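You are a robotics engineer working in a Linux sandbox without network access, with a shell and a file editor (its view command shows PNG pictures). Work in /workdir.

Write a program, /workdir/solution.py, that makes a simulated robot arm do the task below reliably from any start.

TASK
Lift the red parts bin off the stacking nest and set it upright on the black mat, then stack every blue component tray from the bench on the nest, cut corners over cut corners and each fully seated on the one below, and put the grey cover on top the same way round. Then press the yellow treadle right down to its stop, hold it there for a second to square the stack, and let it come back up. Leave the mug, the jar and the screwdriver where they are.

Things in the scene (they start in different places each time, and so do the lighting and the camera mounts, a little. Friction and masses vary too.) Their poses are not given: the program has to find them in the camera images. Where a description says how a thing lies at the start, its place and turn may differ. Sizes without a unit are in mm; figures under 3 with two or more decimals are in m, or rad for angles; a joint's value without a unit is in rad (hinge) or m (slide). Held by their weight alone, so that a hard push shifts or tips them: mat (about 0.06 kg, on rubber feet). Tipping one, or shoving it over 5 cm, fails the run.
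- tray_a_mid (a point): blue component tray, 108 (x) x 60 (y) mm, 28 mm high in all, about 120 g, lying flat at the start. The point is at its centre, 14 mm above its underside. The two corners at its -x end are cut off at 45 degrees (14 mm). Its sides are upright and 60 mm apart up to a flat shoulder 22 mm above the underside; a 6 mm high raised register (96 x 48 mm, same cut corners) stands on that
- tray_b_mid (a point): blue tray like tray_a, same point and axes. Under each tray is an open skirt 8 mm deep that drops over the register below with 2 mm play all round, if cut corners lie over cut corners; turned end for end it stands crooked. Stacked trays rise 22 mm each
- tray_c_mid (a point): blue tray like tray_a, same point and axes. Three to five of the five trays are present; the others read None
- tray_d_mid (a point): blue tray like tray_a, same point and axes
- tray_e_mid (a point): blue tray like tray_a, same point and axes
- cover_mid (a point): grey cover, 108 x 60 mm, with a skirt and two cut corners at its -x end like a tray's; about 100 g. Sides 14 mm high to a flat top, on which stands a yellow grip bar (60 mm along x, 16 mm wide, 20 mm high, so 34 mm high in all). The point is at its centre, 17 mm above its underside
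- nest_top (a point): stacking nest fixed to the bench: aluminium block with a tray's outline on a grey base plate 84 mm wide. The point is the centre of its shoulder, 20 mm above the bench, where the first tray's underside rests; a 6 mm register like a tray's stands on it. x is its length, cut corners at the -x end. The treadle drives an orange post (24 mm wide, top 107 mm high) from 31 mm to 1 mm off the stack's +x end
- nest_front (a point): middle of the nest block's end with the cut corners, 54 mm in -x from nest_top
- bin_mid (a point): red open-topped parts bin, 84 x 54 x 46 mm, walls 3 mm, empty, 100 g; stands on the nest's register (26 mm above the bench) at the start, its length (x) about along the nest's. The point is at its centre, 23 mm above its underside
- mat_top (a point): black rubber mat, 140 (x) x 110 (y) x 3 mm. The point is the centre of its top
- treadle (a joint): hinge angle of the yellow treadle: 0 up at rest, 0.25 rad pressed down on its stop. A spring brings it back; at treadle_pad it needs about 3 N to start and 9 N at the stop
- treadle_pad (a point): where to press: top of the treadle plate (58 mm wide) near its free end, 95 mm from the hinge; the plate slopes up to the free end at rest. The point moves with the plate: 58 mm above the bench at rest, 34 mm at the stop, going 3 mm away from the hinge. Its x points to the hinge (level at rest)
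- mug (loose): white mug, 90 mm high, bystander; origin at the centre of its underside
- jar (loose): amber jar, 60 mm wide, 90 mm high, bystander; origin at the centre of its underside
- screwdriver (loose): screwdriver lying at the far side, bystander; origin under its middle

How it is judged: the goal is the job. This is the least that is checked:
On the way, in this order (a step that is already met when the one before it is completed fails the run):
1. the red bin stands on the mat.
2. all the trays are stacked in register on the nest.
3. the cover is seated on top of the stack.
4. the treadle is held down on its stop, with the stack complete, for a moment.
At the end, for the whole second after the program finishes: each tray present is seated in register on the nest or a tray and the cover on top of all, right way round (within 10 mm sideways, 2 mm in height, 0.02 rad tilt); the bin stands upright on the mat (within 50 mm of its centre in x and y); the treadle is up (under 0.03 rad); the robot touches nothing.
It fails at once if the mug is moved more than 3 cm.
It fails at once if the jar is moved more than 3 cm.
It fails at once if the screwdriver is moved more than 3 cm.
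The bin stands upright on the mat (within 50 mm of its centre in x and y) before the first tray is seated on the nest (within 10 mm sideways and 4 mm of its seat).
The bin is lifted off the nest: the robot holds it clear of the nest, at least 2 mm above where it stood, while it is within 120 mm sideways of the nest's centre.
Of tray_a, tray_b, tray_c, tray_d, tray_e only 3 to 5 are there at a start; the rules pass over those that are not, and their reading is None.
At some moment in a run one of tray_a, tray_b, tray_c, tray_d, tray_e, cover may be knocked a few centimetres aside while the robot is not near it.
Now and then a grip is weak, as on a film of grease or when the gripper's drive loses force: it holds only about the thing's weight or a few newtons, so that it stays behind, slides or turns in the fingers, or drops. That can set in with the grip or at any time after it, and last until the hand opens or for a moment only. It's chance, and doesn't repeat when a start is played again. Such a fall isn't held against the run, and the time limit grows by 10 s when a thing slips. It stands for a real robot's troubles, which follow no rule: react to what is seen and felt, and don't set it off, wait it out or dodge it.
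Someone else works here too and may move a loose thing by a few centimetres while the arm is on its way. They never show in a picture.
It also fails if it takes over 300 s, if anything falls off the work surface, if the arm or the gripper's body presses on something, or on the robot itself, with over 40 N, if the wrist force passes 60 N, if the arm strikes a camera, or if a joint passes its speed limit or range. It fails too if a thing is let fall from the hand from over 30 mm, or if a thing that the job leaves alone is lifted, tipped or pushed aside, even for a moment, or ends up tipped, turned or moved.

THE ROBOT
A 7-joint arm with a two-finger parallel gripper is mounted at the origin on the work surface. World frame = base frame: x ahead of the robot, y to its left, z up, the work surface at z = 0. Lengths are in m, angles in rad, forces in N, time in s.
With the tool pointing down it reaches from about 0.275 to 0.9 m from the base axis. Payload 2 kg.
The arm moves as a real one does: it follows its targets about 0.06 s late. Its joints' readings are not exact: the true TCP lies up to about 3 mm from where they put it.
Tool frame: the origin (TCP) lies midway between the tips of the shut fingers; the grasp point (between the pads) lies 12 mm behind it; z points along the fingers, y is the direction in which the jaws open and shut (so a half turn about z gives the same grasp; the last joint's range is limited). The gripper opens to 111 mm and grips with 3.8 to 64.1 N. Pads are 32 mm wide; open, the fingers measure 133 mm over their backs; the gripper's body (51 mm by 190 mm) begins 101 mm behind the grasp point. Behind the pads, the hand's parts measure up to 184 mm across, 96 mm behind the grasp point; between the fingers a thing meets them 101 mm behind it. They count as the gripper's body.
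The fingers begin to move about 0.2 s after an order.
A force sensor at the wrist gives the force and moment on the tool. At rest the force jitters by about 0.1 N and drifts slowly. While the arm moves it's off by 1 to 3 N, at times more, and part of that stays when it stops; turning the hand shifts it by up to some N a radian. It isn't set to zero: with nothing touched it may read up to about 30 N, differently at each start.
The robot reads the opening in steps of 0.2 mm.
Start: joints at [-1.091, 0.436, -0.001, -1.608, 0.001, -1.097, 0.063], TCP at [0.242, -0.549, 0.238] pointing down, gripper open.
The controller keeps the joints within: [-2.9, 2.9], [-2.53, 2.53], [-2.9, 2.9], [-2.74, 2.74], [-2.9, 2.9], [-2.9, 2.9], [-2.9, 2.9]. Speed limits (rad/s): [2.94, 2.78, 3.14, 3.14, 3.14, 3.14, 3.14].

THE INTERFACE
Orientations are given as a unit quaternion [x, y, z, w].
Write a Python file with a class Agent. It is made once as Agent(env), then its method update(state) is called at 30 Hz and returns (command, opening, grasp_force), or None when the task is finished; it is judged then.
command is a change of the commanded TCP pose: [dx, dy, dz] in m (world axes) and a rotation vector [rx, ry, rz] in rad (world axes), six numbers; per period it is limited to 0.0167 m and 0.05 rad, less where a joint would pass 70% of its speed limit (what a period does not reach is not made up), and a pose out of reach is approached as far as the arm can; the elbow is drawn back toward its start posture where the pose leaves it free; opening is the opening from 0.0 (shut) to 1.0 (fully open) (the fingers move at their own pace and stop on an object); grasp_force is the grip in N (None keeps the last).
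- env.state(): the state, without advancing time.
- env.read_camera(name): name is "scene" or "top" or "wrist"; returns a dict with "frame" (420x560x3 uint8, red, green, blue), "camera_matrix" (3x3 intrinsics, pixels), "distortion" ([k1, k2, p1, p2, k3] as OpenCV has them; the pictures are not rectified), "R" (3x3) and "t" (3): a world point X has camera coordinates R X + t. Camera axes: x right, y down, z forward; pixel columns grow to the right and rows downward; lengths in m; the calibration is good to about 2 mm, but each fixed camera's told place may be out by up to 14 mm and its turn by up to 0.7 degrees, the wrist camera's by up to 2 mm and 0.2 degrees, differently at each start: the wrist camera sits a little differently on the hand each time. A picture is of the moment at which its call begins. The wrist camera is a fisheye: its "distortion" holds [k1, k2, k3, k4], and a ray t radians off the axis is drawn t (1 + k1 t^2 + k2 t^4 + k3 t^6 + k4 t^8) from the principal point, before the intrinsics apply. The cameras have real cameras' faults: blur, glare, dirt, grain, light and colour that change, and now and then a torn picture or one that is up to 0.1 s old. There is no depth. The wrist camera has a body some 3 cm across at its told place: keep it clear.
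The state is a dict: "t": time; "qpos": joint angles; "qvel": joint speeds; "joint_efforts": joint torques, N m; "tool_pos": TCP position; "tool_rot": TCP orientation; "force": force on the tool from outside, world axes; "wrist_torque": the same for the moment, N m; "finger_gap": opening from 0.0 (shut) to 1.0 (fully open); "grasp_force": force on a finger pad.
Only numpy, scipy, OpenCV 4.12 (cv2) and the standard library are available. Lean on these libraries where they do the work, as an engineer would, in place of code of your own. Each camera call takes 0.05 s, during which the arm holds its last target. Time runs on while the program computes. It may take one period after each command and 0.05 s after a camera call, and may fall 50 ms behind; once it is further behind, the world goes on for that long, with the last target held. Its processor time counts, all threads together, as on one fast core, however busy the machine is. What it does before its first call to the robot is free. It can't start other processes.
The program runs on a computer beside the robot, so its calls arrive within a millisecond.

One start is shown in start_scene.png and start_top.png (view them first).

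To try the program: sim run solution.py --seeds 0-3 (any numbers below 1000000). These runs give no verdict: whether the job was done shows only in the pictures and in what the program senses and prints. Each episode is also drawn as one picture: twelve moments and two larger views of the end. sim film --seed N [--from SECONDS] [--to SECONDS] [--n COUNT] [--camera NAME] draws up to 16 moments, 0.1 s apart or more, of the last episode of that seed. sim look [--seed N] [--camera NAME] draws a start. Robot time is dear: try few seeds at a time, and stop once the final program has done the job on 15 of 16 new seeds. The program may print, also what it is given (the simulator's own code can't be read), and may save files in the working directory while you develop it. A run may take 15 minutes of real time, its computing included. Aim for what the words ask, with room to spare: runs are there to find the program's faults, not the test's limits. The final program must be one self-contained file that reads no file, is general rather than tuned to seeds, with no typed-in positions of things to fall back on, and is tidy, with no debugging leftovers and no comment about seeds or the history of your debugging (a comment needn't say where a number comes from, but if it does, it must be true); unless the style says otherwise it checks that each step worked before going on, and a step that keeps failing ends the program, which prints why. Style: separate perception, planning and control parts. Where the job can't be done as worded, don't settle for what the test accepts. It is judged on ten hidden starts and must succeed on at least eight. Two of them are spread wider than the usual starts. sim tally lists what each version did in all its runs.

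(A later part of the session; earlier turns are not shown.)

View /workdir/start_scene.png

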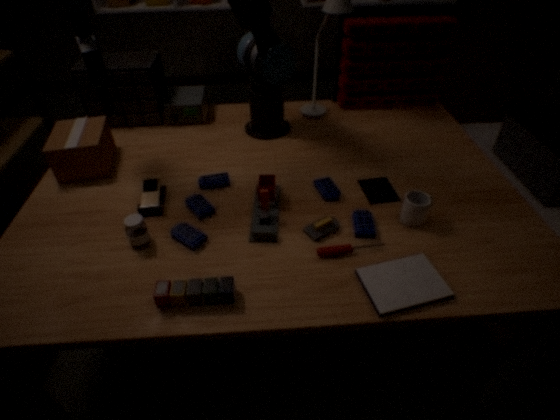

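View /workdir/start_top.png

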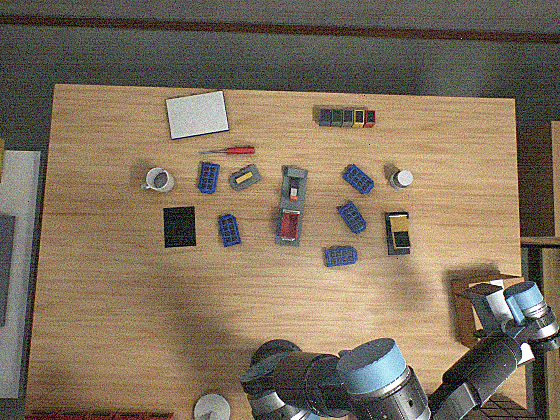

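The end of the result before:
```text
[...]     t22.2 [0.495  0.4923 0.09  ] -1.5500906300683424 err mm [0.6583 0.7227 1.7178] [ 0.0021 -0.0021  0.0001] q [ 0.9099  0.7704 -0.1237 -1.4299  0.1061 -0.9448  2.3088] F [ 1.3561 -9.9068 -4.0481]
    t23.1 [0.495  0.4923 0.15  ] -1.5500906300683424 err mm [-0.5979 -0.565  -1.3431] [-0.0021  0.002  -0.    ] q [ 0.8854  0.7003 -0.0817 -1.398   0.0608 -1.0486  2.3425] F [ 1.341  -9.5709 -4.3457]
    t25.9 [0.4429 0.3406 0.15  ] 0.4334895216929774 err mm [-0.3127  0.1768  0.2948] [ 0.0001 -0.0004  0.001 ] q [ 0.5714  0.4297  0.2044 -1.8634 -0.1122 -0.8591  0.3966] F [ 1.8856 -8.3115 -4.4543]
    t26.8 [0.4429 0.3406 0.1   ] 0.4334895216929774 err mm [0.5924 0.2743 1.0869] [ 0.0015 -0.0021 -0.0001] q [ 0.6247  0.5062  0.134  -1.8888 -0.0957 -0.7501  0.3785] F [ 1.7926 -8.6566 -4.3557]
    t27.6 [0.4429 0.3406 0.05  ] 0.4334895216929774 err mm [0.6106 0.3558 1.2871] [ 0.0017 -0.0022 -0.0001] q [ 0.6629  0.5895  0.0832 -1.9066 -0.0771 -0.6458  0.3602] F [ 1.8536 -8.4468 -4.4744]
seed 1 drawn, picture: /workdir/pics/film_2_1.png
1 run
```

```bash
cd /workdir; cat > dev/mont.py <<'E'
import cv2,numpy as np
def mont(ims,cols=3,path='/tmp/a.png',rgb=True):
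    h=max(i.shape[0] for i in ims); w=max(i.shape[1] for i in ims)
    ims=[cv2.copyMakeBorder(i,0,h-i.shape[0],0,w-i.shape[1],cv2.BORDER_CONSTANT) for i in ims]
    while len(ims)%cols: ims.append(np.zeros_like(ims[0]))
    m=np.vstack([np.hstack(ims[i:i+cols]) for i in range(0,len(ims),cols)])
    cv2.imwrite(path,m[...,::-1] if rgb else m)
E
python3 -c "
import pickle,sys; sys.path.insert(0,'dev')
from mont import *
D,log=pickle.load(open('data/p1_0.pk','rb'))
W=[d for d in D if d['name']=='wrist']
out=[];last=None
for d in W:
    k=(d['tag'],tuple(np.round(d['st']['tool_pos'],2)))
    if k!=last: out.append(d['frame'])
    last=k
print(len(out))
mont(out[:9]); mont(out[9:],path='/tmp/b.png')
"
```

View /tmp/a.png

View /tmp/b.png

```text
14
```

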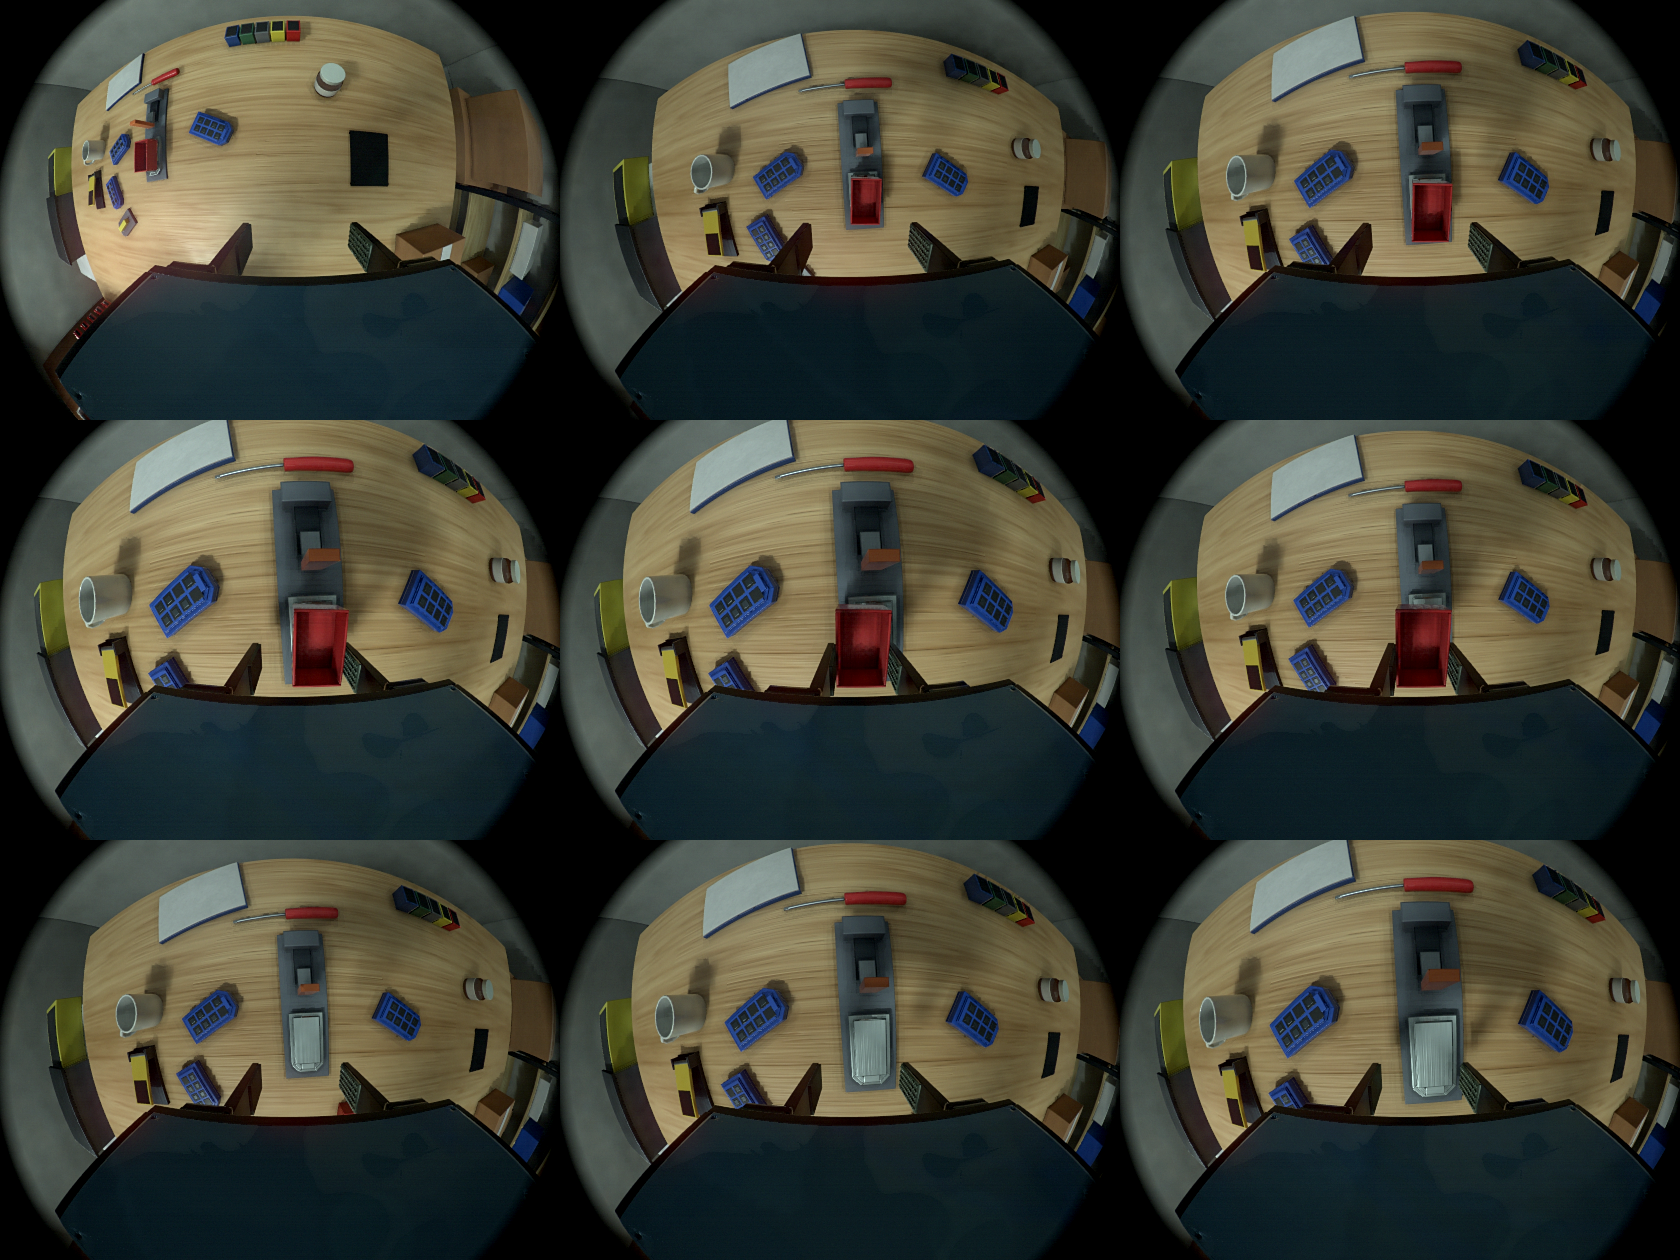

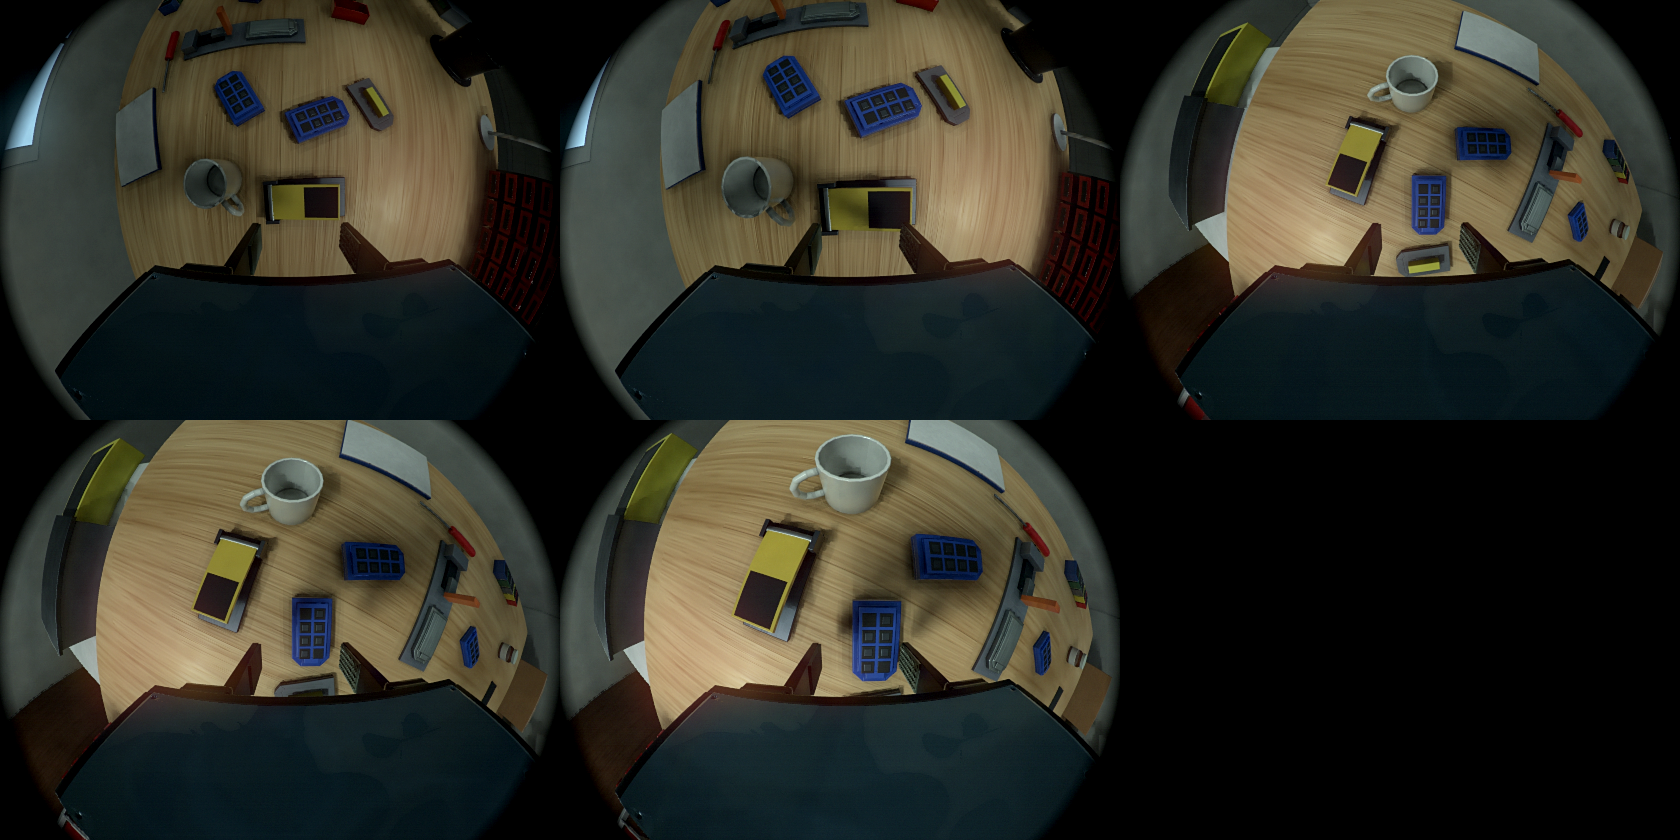

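```bash
cd /workdir; cat > dev/rect.py <<'E'
import pickle,sys,cv2,numpy as np
from mont import *
from scipy.spatial.transform import Rotation as Rot
def proj(c,P):
    X=P@c['R'].T+c['t']; K=c['camera_matrix']; k=c['distortion']
    if len(k)==4:
        r=np.hypot(X[...,0],X[...,1])+1e-12; t=np.arctan2(r,X[...,2]); t2=t*t
        s=t*(1+t2*(k[0]+t2*(k[1]+t2*(k[2]+t2*k[3]))))/r
    else:
        r2=(X[...,0]**2+X[...,1]**2)/X[...,2]**2; s=(1+k[0]*r2+k[1]*r2*r2)/X[...,2]
    return np.stack([K[0,0]*X[...,0]*s+K[0,2],K[1,1]*X[...,1]*s+K[1,2]],-1)
def rect(c,x,y,yaw,z,hx=0.08,hy=0.06,res=0.0002,grid=False):
    a=np.arange(hx,-hx,-res); b=np.arange(hy,-hy,-res); A,B=np.meshgrid(a,b,indexing='ij')
    P=np.stack([x+A*np.cos(yaw)-B*np.sin(yaw),y+A*np.sin(yaw)+B*np.cos(yaw),np.full_like(A,z)],-1)
    uv=proj(c,P).astype(np.float32)
    im=cv2.remap(c['frame'],uv[...,0],uv[...,1],cv2.INTER_CUBIC)
    return (255*(im/255.)**0.7).astype(np.uint8)
E
cd dev; python3 -c "
from rect import *
D,log=pickle.load(open('../data/p1_0.pk','rb'))
g=lambda t:[d for d in D if d['tag']==t]
t=g('tray')[-1]; n=g('nest'); y=g('yel')[0]
mont([rect(t,0.4429,0.3406,0.4335,0.028),rect(n[-1],0.54,0.1152,-0.02,0.026),rect(n[0],0.54,0.1152,-0.02,0.026),rect(g('bin')[2],0.54,0.1152,-0.02,0.072),rect(y,0.46,0.5,0,0.05,0.1,0.075,0.00025),rect(g('tray')[0],0.34,0.3,0.4,0.014)])
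mont([rect(n[0],0.6,0.1152,-0.02,0.006,0.2,0.1,0.0004),rect(y,0.6,0.1152,-0.02,0.006,0.2,0.1,0.0004),rect(g('tray')[-1],0.46,0.5,0,0.04,0.15,0.075,0.0003)],path='/tmp/b.png')
import matplotlib
" 2>&1 | tail -1
```

View /tmp/a.png

View /tmp/b.png

```text
ModuleNotFoundError: No module named 'matplotlib'
```

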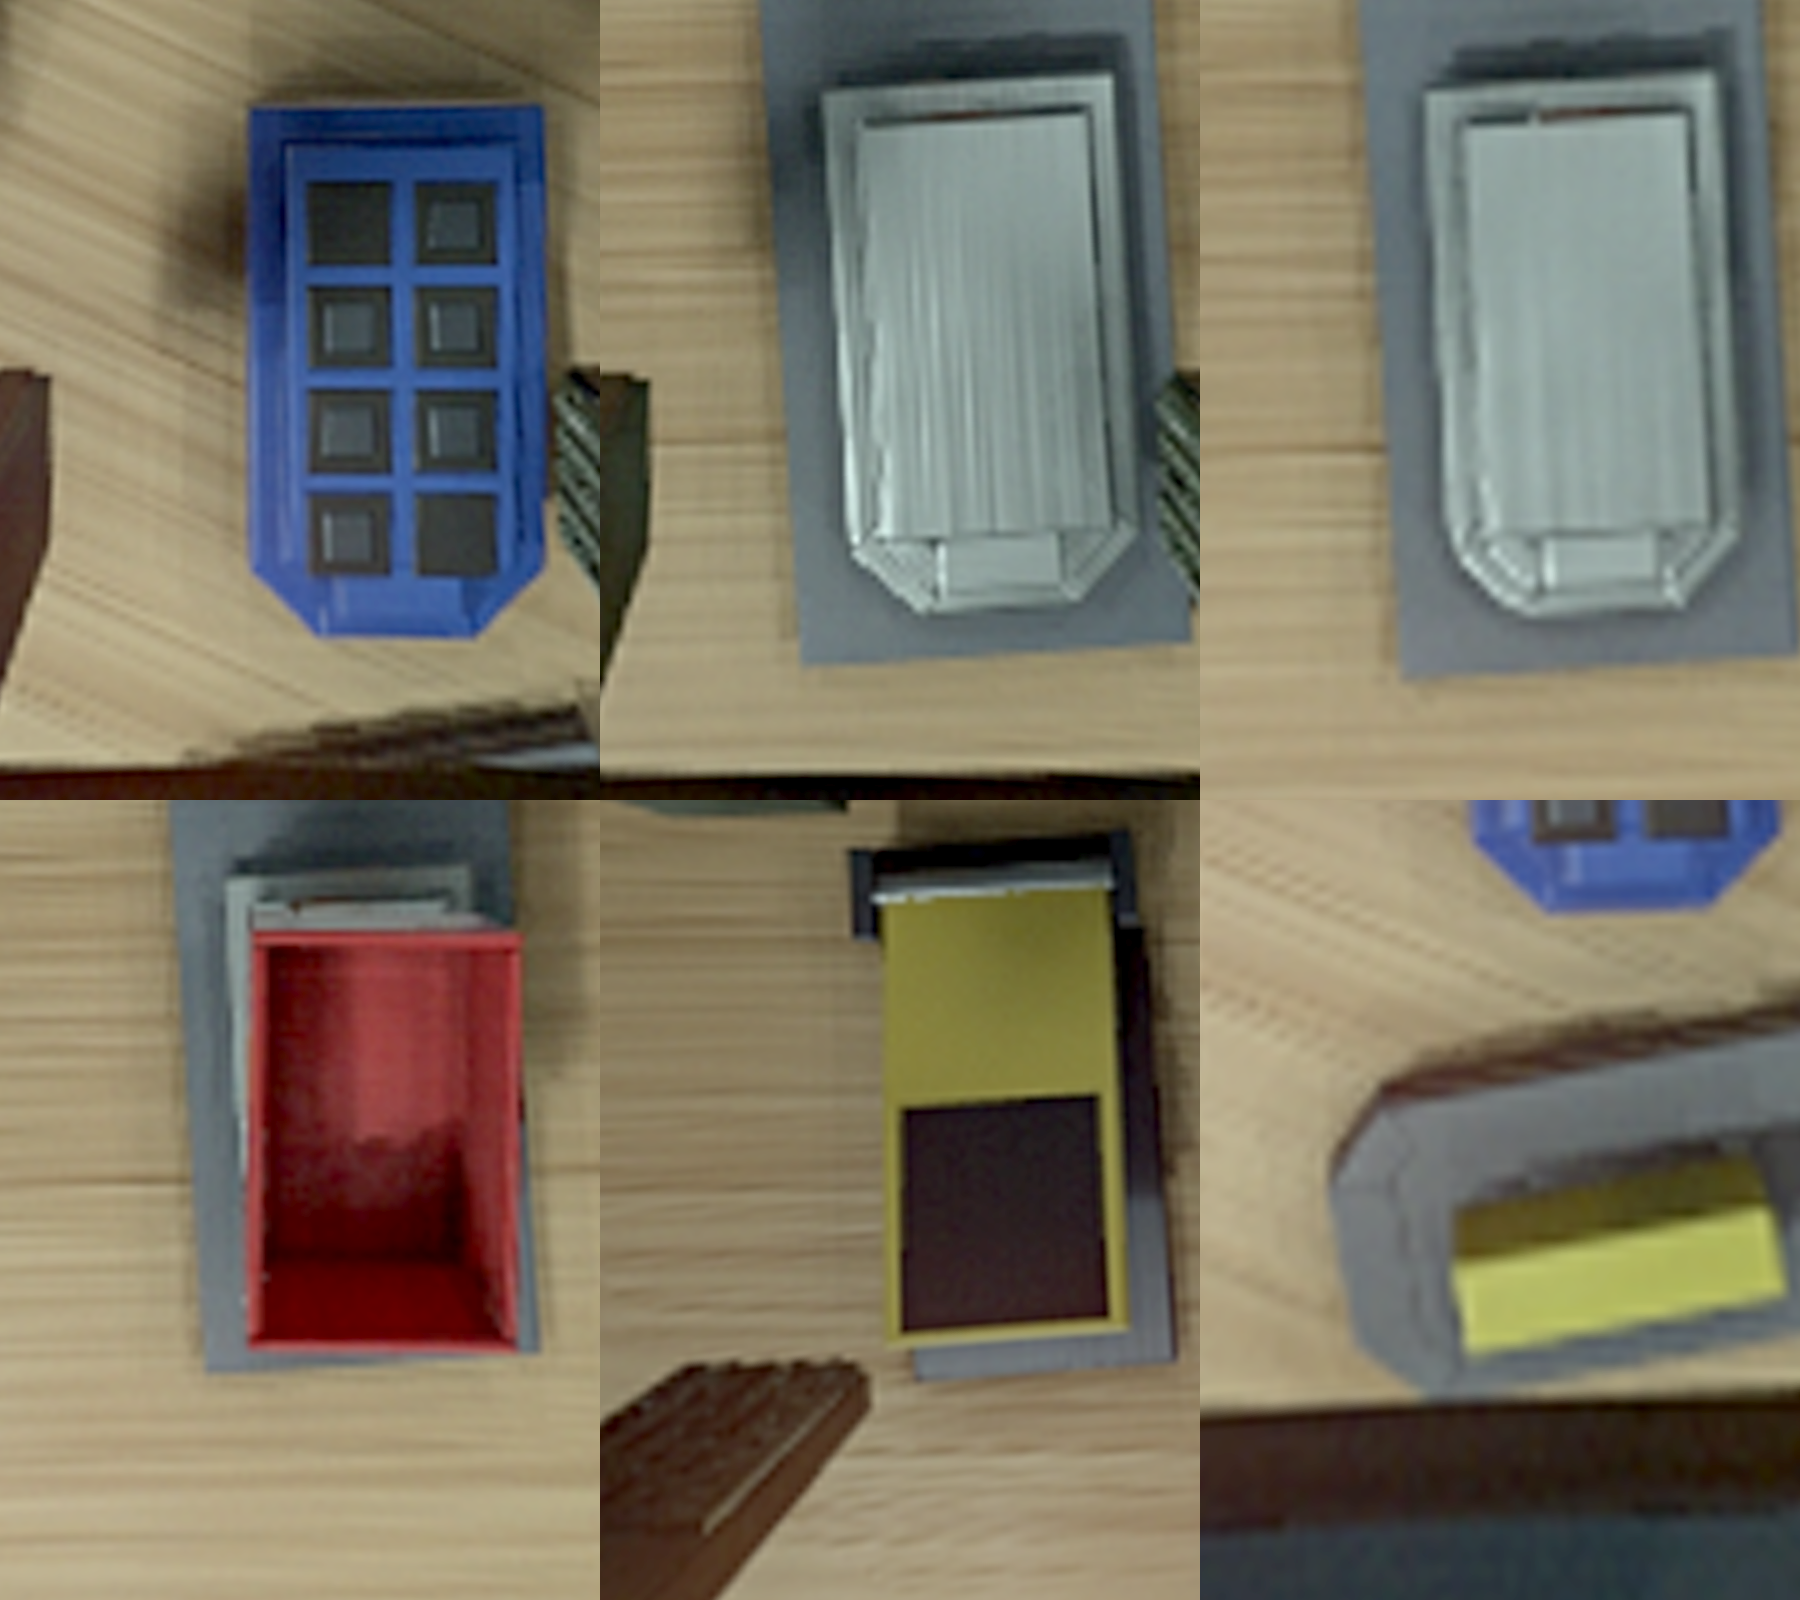

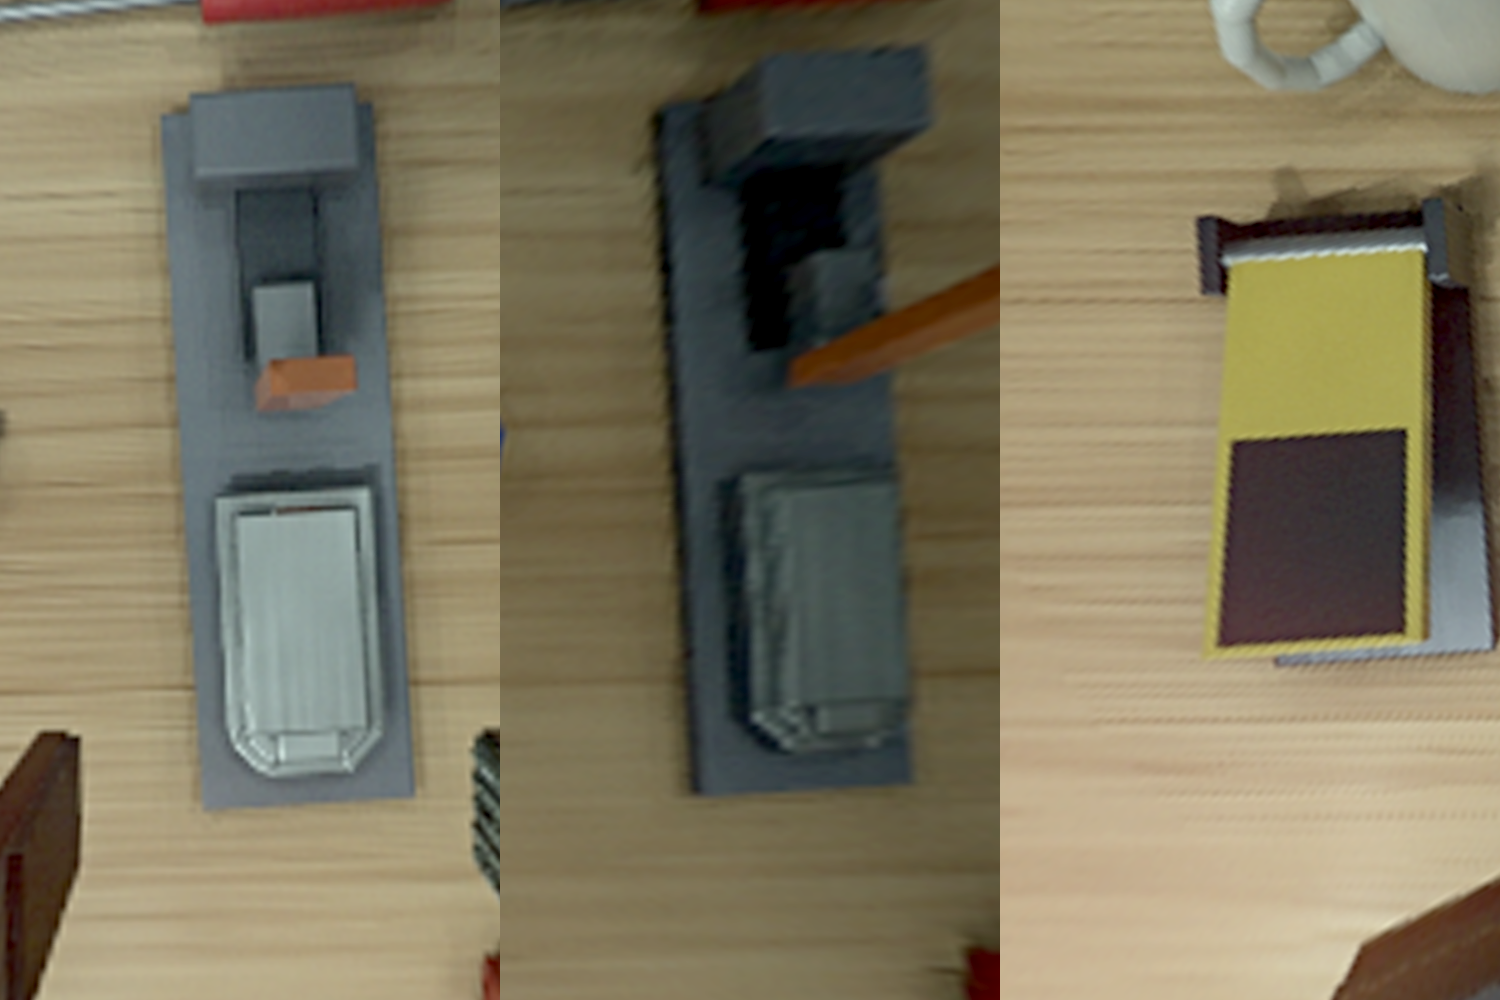

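```bash
cd /workdir/dev; python3 -c "
from rect import *
np.set_printoptions(precision=2,suppress=True,linewidth=200)
D,log=pickle.load(open('../data/p1_0.pk','rb'))
for s in log:
    if 5.0<s['t']<10.2: print('%.2f'%s['t'],s['tool_pos']*1e3,s['force'],s['wrist_torque'],'%.1f %.1f'%(s['finger_gap']*111,s['grasp_force']))
for d in D:
    if d['name']=='wrist':
        Rt=Rot.from_quat(d['st']['tool_rot']).as_matrix()
        print(d['tag'],1e3*Rt.T@(-d['R'].T@d['t']-d['st']['tool_pos']), d['frame'].mean())
"
```

View /workdir/pics/film_2_1.png

```text
5.08 [540.14 114.77 200.1 ] [ 1.83 -8.73 -4.28] [-0.02  0.06 -0.14] 111.0 0.0
5.12 [540.2  114.96 199.8 ] [ 1.27 -8.9  -3.42] [-0.02  0.13 -0.13] 111.0 0.0
5.15 [541.   115.26 198.52] [ 1.66 -8.99 -2.08] [-0.02  0.08 -0.13] 111.0 0.0
5.18 [542.23 115.56 195.35] [ 2.27 -8.84 -1.41] [-0.01  0.04 -0.13] 111.0 0.0
5.22 [543.08 115.8  189.98] [ 2.44 -8.41 -2.37] [-0.01  0.01 -0.12] 111.0 0.0
5.25 [543.26 115.92 182.61] [ 2.13 -8.24 -3.86] [-0.01  0.03 -0.12] 111.0 0.0
5.28 [542.95 115.85 173.7 ] [ 1.67 -9.43 -3.85] [-0.01  0.05 -0.14] 111.0 0.0
5.32 [542.36 115.71 163.85] [ 1.38 -9.16 -3.59] [-0.02  0.06 -0.13] 111.0 0.0
5.35 [541.63 115.6  153.65] [ 1.7  -9.93 -4.52] [-0.03  0.06 -0.14] 111.0 0.0
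5.38 [540.83 115.52 143.67] [ 1.57 -9.46 -6.17] [-0.02  0.06 -0.11] 111.0 0.0
5.42 [540.01 115.43 134.46] [ 1.94 -9.16 -6.7 ] [-0.03  0.05 -0.11] 111.0 0.0
5.45 [539.18 115.34 126.51] [ 2.32 -8.86 -6.59] [-0.01  0.05 -0.13] 111.0 0.0
5.48 [538.36 115.21 120.29] [ 1.9  -8.54 -6.86] [-0.    0.05 -0.13] 111.0 0.0
5.52 [537.65 114.96 116.32] [ 1.71 -8.81 -6.68] [-0.02  0.05 -0.13] 111.0 0.0
5.55 [537.32 114.65 114.77] [ 2.46 -8.91 -6.23] [-0.    0.03 -0.12] 111.0 0.0
5.58 [537.46 114.52 114.98] [ 1.61 -8.95 -5.43] [-0.03  0.1  -0.14] 111.0 0.0
5.62 [538.12 114.65 116.12] [ 1.42 -8.64 -5.12] [-0.02  0.08 -0.14] 111.0 0.0
5.65 [539.03 114.86 117.71] [ 2.19 -8.78 -4.98] [-0.03  0.04 -0.11] 111.0 0.0
5.68 [539.9  115.02 119.3 ] [ 2.12 -8.71 -4.57] [-0.02  0.05 -0.13] 111.0 0.0
5.72 [540.58 115.13 120.64] [ 1.83 -8.83 -4.45] [-0.01  0.04 -0.15] 111.0 0.0
5.75 [541.   115.19 121.57] [ 2.14 -8.4  -4.18] [-0.01  0.05 -0.13] 111.0 0.0
5.78 [541.17 115.21 122.08] [ 2.15 -8.87 -4.2 ] [-0.03  0.06 -0.13] 111.0 0.0
5.82 [541.17 115.22 122.23] [ 2.04 -8.92 -4.68] [-0.01  0.04 -0.13] 111.0 0.0
5.95 [540.84 115.27 122.02] [ 1.83 -8.81 -4.49] [-0.01  0.05 -0.13] 111.0 0.0
5.98 [540.69 115.34 121.72] [ 1.46 -8.97 -4.27] [-0.01  0.07 -0.13] 111.0 0.0
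6.02 [540.58 115.4  121.22] [ 1.7  -8.65 -4.27] [-0.01  0.08 -0.12] 111.0 0.0
6.05 [540.69 115.39 120.47] [ 1.92 -9.03 -3.89] [-0.02  0.06 -0.15] 111.0 0.0
6.08 [541.01 115.34 119.42] [ 2.18 -9.14 -3.9 ] [-0.02  0.07 -0.14] 111.0 0.0
6.12 [541.43 115.3  118.03] [ 2.12 -8.61 -4.  ] [-0.01  0.06 -0.13] 111.0 0.0
6.15 [541.71 115.3  116.23] [ 2.25 -8.77 -4.04] [-0.01  0.05 -0.13] 107.7 0.0
6.18 [541.74 115.31 114.01] [ 2.11 -8.87 -3.89] [-0.01  0.04 -0.13] 101.1 0.0
6.22 [541.54 115.33 111.43] [ 1.9  -8.42 -3.61] [-0.02  0.05 -0.12] 94.9 0.0
6.25 [541.23 115.35 108.58] [ 1.96 -8.37 -3.77] [-0.    0.05 -0.13] 91.8 0.0
6.28 [540.89 115.36 105.54] [ 1.97 -8.88 -4.44] [-0.02  0.06 -0.12] 90.3 0.0
6.32 [540.61 115.37 102.39] [ 1.62 -8.86 -4.74] [-0.02  0.07 -0.12] 89.5 0.0
6.35 [540.39 115.36  99.15] [ 1.58 -8.97 -4.74] [-0.02  0.06 -0.12] 89.1 0.0
6.38 [540.23 115.35  95.87] [ 1.58 -8.72 -4.63] [-0.02  0.06 -0.13] 88.9 0.0
6.42 [540.13 115.32  92.55] [ 2.01 -8.59 -4.12] [-0.02  0.06 -0.14] 88.9 0.0
6.45 [540.06 115.29  89.22] [ 2.27 -8.93 -4.77] [-0.01  0.06 -0.12] 88.9 0.0
6.48 [540.01 115.26  85.88] [ 2.08 -9.04 -4.86] [-0.02  0.05 -0.12] 88.9 0.0
6.52 [539.98 115.24  82.56] [ 1.89 -9.18 -4.44] [-0.02  0.05 -0.14] 88.9 0.0
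6.55 [539.95 115.21  79.26] [ 1.91 -8.29 -4.15] [-0.02  0.04 -0.13] 88.9 0.0
6.58 [539.93 115.19  76.01] [ 1.69 -8.84 -4.21] [-0.01  0.05 -0.14] 88.7 0.0
6.62 [539.9  115.18  72.83] [ 1.85 -8.68 -4.87] [-0.03  0.05 -0.13] 88.7 0.0
6.65 [539.9  115.13  69.78] [ 2.15 -9.33 -4.34] [-0.02  0.04 -0.14] 88.7 0.0
6.68 [539.89 115.12  66.81] [ 1.46 -9.4  -4.55] [-0.02  0.05 -0.13] 88.7 0.0
6.72 [539.86 115.14  63.98] [ 1.41 -9.62 -4.39] [-0.01  0.06 -0.13] 88.7 0.0
6.75 [539.84 115.14  61.32] [ 2.21 -8.89 -4.46] [-0.02  0.06 -0.13] 88.7 0.0
6.78 [539.81 115.14  58.85] [ 1.51 -8.7  -4.89] [-0.02  0.05 -0.14] 88.7 0.0
6.82 [539.78 115.14  56.61] [ 1.99 -8.72 -5.37] [-0.02  0.05 -0.13] 88.7 0.0
6.85 [539.76 115.14  54.62] [ 1.94 -8.56 -5.03] [-0.02  0.06 -0.13] 88.7 0.0
6.88 [539.75 115.14  52.9 ] [ 2.14 -8.73 -4.88] [-0.01  0.07 -0.12] 88.7 0.0
6.92 [539.74 115.13  51.49] [ 1.55 -8.64 -4.98] [-0.02  0.04 -0.12] 88.7 0.0
6.95 [539.73 115.13  50.41] [ 1.72 -8.7  -4.78] [-0.03  0.05 -0.12] 88.7 0.0
6.98 [539.72 115.12  49.68] [ 2.09 -8.89 -4.87] [-0.02  0.04 -0.13] 88.7 0.0
7.02 [539.63 115.09  49.28] [ 2.2  -8.87 -4.62] [-0.01  0.06 -0.14] 88.7 0.0
7.05 [539.48 115.04  49.21] [ 2.17 -8.99 -4.75] [-0.02  0.05 -0.13] 88.7 0.0
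7.08 [539.37 115.01  49.26] [ 2.29 -8.85 -4.12] [-0.01  0.03 -0.14] 88.7 0.0
7.12 [539.25 114.96  49.3 ] [ 1.79 -8.82 -4.33] [-0.03  0.06 -0.12] 88.7 0.0
7.15 [539.23 114.94  49.38] [ 1.9  -8.87 -4.39] [-0.02  0.07 -0.14] 88.7 0.0
7.18 [539.33 114.96  49.5 ] [ 1.76 -8.96 -4.55] [-0.02  0.07 -0.13] 88.7 0.0
7.22 [539.49 115.01  49.65] [ 2.03 -8.73 -4.42] [-0.01  0.05 -0.13] 88.7 0.0
7.25 [539.69 115.06  49.81] [ 1.91 -8.99 -4.46] [-0.01  0.05 -0.13] 88.7 0.0
7.28 [539.89 115.11  49.96] [ 2.13 -9.12 -4.46] [-0.01  0.06 -0.14] 88.7 0.0
7.32 [540.06 115.16  50.11] [ 1.93 -9.11 -4.29] [-0.03  0.06 -0.15] 88.7 0.0
7.45 [540.33 115.22  50.36] [ 1.99 -9.16 -4.56] [-0.04  0.07 -0.14] 88.7 0.1
7.48 [540.34 115.28  50.38] [ 1.87 -9.06 -4.67] [-0.05  0.06 -0.15] 88.7 0.1
7.52 [540.38 115.34  50.44] [ 1.73 -9.12 -4.54] [-0.07  0.07 -0.14] 88.7 0.1
7.55 [540.43 115.34  50.52] [ 1.82 -9.02 -4.42] [-0.02  0.07 -0.13] 88.7 0.0
7.58 [540.49 115.29  50.58] [ 1.82 -9.02 -4.27] [-0.02  0.07 -0.14] 88.7 0.0
7.62 [540.54 115.23  50.59] [ 1.8  -8.85 -4.46] [-0.02  0.05 -0.13] 88.7 0.0
7.65 [540.52 115.13  50.57] [ 1.96 -9.77 -4.14] [-0.11  0.07 -0.14] 85.4 0.1
7.68 [540.47 115.06  50.51] [ 1.95 -9.83 -3.97] [-0.12  0.05 -0.13] 79.0 0.1
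7.72 [540.41 115.05  50.43] [ 2.   -9.53 -3.93] [-0.11  0.06 -0.14] 70.9 0.1
7.75 [540.35 115.07  50.34] [ 1.94 -9.74 -3.95] [-0.12  0.06 -0.12] 62.0 0.1
7.78 [540.31 115.14  50.27] [ 1.04 -6.69 -0.71] [ 0.38  0.09 -0.08] 53.8 32.9
7.82 [540.31 115.17  50.26] [ 1.45 -9.43 -0.34] [-0.14  0.16 -0.16] 53.8 29.9
7.85 [540.31 115.17  50.27] [ 1.65 -9.24 -2.27] [-0.1   0.11 -0.15] 53.8 29.9
7.88 [540.31 115.17  50.26] [ 1.61 -9.45 -1.57] [-0.13  0.11 -0.15] 53.8 29.9
7.92 [540.31 115.17  50.26] [ 1.51 -9.33 -1.2 ] [-0.11  0.14 -0.13] 53.8 29.9
7.95 [540.31 115.17  50.26] [ 1.62 -9.38 -1.22] [-0.12  0.13 -0.14] 53.8 29.9
7.98 [540.31 115.17  50.26] [ 1.55 -9.47 -0.92] [-0.13  0.15 -0.13] 53.8 29.9
8.02 [540.31 115.17  50.26] [ 1.54 -9.39 -0.45] [-0.13  0.15 -0.15] 53.8 29.9
8.05 [540.31 115.17  50.26] [ 1.52 -9.25 -0.29] [-0.14  0.15 -0.14] 53.8 29.9
8.08 [540.31 115.17  50.25] [ 1.54 -9.45  0.13] [-0.13  0.15 -0.13] 53.8 29.9
8.12 [540.31 115.17  50.25] [ 1.34 -9.43  0.46] [-0.13  0.15 -0.14] 53.8 29.9
8.15 [540.31 115.17  50.25] [ 1.38 -9.35  0.72] [-0.14  0.17 -0.14] 53.8 29.9
8.18 [540.31 115.17  50.25] [ 1.55 -9.37  0.94] [-0.13  0.18 -0.15] 53.8 29.9
8.22 [540.3  115.17  50.25] [ 1.35 -9.3   1.01] [-0.14  0.18 -0.14] 53.8 29.9
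8.25 [540.3  115.17  50.25] [ 1.36 -9.48  0.98] [-0.13  0.19 -0.14] 53.8 29.9
8.28 [540.3  115.17  50.24] [ 1.35 -9.33  0.99] [-0.13  0.19 -0.14] 53.8 29.9
8.32 [540.3  115.17  50.25] [ 1.24 -9.42  0.96] [-0.13  0.18 -0.15] 53.8 29.9
8.35 [540.3  115.17  50.24] [ 1.38 -9.41  1.01] [-0.14  0.19 -0.15] 53.8 29.9
8.38 [540.3  115.16  50.24] [ 1.38 -9.35  1.04] [-0.14  0.2  -0.14] 53.8 29.9
8.42 [540.3  115.16  50.24] [ 1.38 -9.43  1.05] [-0.15  0.19 -0.13] 53.8 29.9
8.45 [540.3  115.16  50.24] [ 1.43 -9.3   0.97] [-0.14  0.19 -0.14] 53.8 29.9
8.48 [540.3  115.16  50.24] [ 1.41 -9.42  0.9 ] [-0.13  0.17 -0.13] 53.8 29.9
8.52 [540.3  115.16  50.24] [ 1.24 -9.39  1.14] [-0.14  0.18 -0.15] 53.8 29.9
8.55 [540.3  115.16  50.24] [ 1.42 -9.31  1.09] [-0.15  0.17 -0.14] 53.8 29.9
8.58 [540.3  115.16  50.24] [ 1.33 -9.36  0.95] [-0.13  0.18 -0.14] 53.8 29.9
8.67 [540.3  115.16  50.24] [ 1.29 -9.3   1.13] [-0.15  0.18 -0.14] 53.8 29.9
8.70 [540.3  115.17  50.25] [ 2.15 -9.65 -2.43] [-0.2  -0.01 -0.14] 53.8 29.9
8.73 [540.18 115.24  50.27] [ 2.44 -8.95 -5.12] [-0.02 -0.01 -0.13] 53.8 29.9
8.77 [539.76 115.26  50.37] [ 2.41 -8.92 -5.67] [-0.01  0.04 -0.13] 53.8 29.9
8.80 [539.17 115.18  50.79] [ 1.97 -8.93 -6.05] [-0.    0.05 -0.13] 53.8 29.9
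8.83 [538.68 115.07  51.69] [ 1.85 -9.07 -5.97] [-0.02  0.08 -0.14] 53.8 29.9
8.87 [538.45 114.99  53.16] [ 1.51 -9.15 -6.02] [-0.02  0.09 -0.13] 53.8 29.9
8.90 [538.48 114.96  55.17] [ 1.55 -9.14 -6.45] [-0.02  0.06 -0.13] 53.8 29.9
8.93 [538.68 114.97  57.67] [ 1.43 -8.8  -6.49] [-0.01  0.08 -0.15] 53.8 29.9
8.97 [538.98 115.02  60.56] [ 1.79 -9.18 -5.95] [-0.01  0.07 -0.13] 53.8 29.9
9.00 [539.31 115.07  63.72] [ 1.91 -9.13 -6.05] [-0.02  0.06 -0.12] 53.8 29.9
9.03 [539.61 115.14  67.06] [ 2.07 -9.25 -5.94] [-0.    0.04 -0.12] 53.8 29.9
9.07 [539.88 115.19  70.5 ] [ 2.05 -8.86 -5.68] [-0.03  0.05 -0.14] 53.8 29.9
9.10 [540.07 115.24  73.98] [ 1.89 -9.21 -5.65] [-0.    0.07 -0.12] 53.8 29.9
9.13 [540.21 115.27  77.45] [ 1.73 -8.79 -5.18] [-0.01  0.07 -0.14] 53.8 29.9
9.17 [540.3  115.29  80.91] [ 1.88 -8.98 -5.54] [-0.01  0.07 -0.12] 53.8 29.9
9.20 [540.35 115.3   84.32] [ 2.32 -8.68 -5.04] [-0.01  0.06 -0.14] 53.8 29.9
9.23 [540.37 115.3   87.67] [ 2.25 -8.8  -5.14] [-0.02  0.06 -0.11] 53.8 29.9
9.27 [540.38 115.3   90.97] [ 1.96 -8.6  -5.6 ] [-0.02  0.08 -0.13] 53.8 29.9
9.30 [540.37 115.29  94.19] [ 2.26 -8.47 -5.32] [-0.01  0.07 -0.13] 53.8 29.9
9.33 [540.37 115.29  97.33] [ 1.87 -8.99 -5.26] [-0.01  0.07 -0.14] 53.8 29.9
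9.37 [540.37 115.28 100.37] [ 1.92 -9.3  -5.32] [-0.01  0.06 -0.13] 53.8 29.9
9.40 [540.37 115.28 103.3 ] [ 1.73 -8.72 -5.8 ] [-0.02  0.08 -0.13] 53.8 29.9
9.43 [540.37 115.27 106.09] [ 1.94 -8.77 -5.16] [-0.03  0.06 -0.13] 53.8 29.9
9.47 [540.37 115.27 108.71] [ 1.81 -8.62 -5.42] [-0.02  0.07 -0.14] 53.8 29.9
9.50 [540.38 115.27 111.14] [ 1.91 -8.86 -5.61] [-0.01  0.07 -0.13] 53.8 29.9
9.53 [540.39 115.27 113.36] [ 1.63 -8.76 -5.32] [ 0.    0.08 -0.13] 53.8 29.9
9.57 [540.4  115.27 115.33] [ 2.04 -8.69 -4.9 ] [-0.03  0.06 -0.12] 53.8 29.9
9.60 [540.41 115.27 117.03] [ 1.87 -8.55 -4.91] [-0.01  0.08 -0.12] 53.8 29.9
9.63 [540.42 115.28 118.44] [ 1.86 -8.87 -5.17] [-0.02  0.07 -0.13] 53.8 29.9
9.67 [540.43 115.28 119.51] [ 2.15 -8.94 -5.11] [-0.02  0.07 -0.13] 53.8 29.9
9.70 [540.44 115.28 120.24] [ 2.11 -8.88 -4.87] [-0.02  0.06 -0.12] 53.8 29.9
9.73 [540.44 115.28 120.6 ] [ 2.07 -8.81 -4.95] [-0.02  0.07 -0.12] 53.8 29.9
9.77 [540.41 115.28 120.64] [ 2.17 -8.81 -5.42] [-0.01  0.06 -0.14] 53.8 29.9
9.80 [540.37 115.28 120.66] [ 1.93 -8.84 -5.23] [-0.03  0.05 -0.13] 53.8 29.9
9.83 [540.31 115.27 120.66] [ 1.89 -8.86 -5.39] [-0.01  0.08 -0.13] 53.8 29.9
9.87 [540.25 115.25 120.62] [ 2.03 -8.92 -5.4 ] [-0.01  0.06 -0.12] 53.8 29.9
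9.90 [540.18 115.23 120.54] [ 1.94 -8.9  -5.42] [-0.02  0.07 -0.12] 53.8 29.9
9.93 [540.1  115.2  120.44] [ 1.99 -8.7  -5.5 ] [-0.01  0.08 -0.13] 53.8 29.9
9.97 [540.07 115.18 120.34] [ 1.79 -8.89 -5.58] [-0.03  0.08 -0.11] 53.8 29.9
10.00 [540.07 115.18 120.26] [ 1.94 -8.81 -5.58] [-0.02  0.09 -0.14] 53.8 29.9
10.03 [540.08 115.18 120.18] [ 1.96 -8.87 -5.5 ] [-0.01  0.07 -0.14] 53.8 29.9
10.17 [540.1  115.19 120.02] [ 1.93 -8.78 -5.34] [-0.02  0.05 -0.13] 53.8 29.9
survey [  74.89  -14.81 -198.13] 70.91594671201814
survey [  74.89  -14.73 -198.14] 41.615617913832196
bin [  75.09  -14.75 -198.26] 55.11732851473923
bin [  75.13  -14.68 -198.33] 51.089268707482994
bin [  75.23  -15.05 -198.01] 57.53048327664399
bin [  75.19  -14.95 -198.25] 57.47025510204082
bin [  75.    -15.02 -197.89] 67.7268820861678
bin [  75.06  -15.   -198.02] 59.213835034013606
binheld [  75.1   -15.03 -198.11] 62.83945861678004
binheld [  75.06  -15.02 -198.19] 58.53006094104308
binheld [  75.07  -15.01 -198.17] 58.9650637755102
nest [  75.05  -15.04 -198.14] 55.64454223356009
nest [  75.07  -15.06 -198.12] 55.649319727891154
nest [  75.11  -14.92 -198.14] 57.28234977324263
nest [  75.1   -14.99 -198.12] 55.6612003968254
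nest [  75.04  -15.01 -198.  ] 58.844933390022675
nest [  75.08  -15.02 -198.09] 52.872488662131516
yel [  75.13  -15.   -198.03] 40.17307681405896
yel [  75.17  -15.08 -198.1 ] 53.14202239229025
yel [  75.05  -15.15 -198.27] 52.00803713151927
yel [  74.97  -15.14 -198.42] 55.18014314058957
tray [  75.06  -15.05 -198.29] 54.176116780045355
tray [  75.08  -15.01 -198.27] 54.16178429705215
tray [  75.14  -15.05 -197.85] 55.053677721088434
tray [  75.15  -14.94 -198.02] 55.045853174603174
tray [  75.1   -15.03 -197.9 ] 63.55781037414966
tray [  75.13  -14.96 -198.04] 56.16022534013605
```

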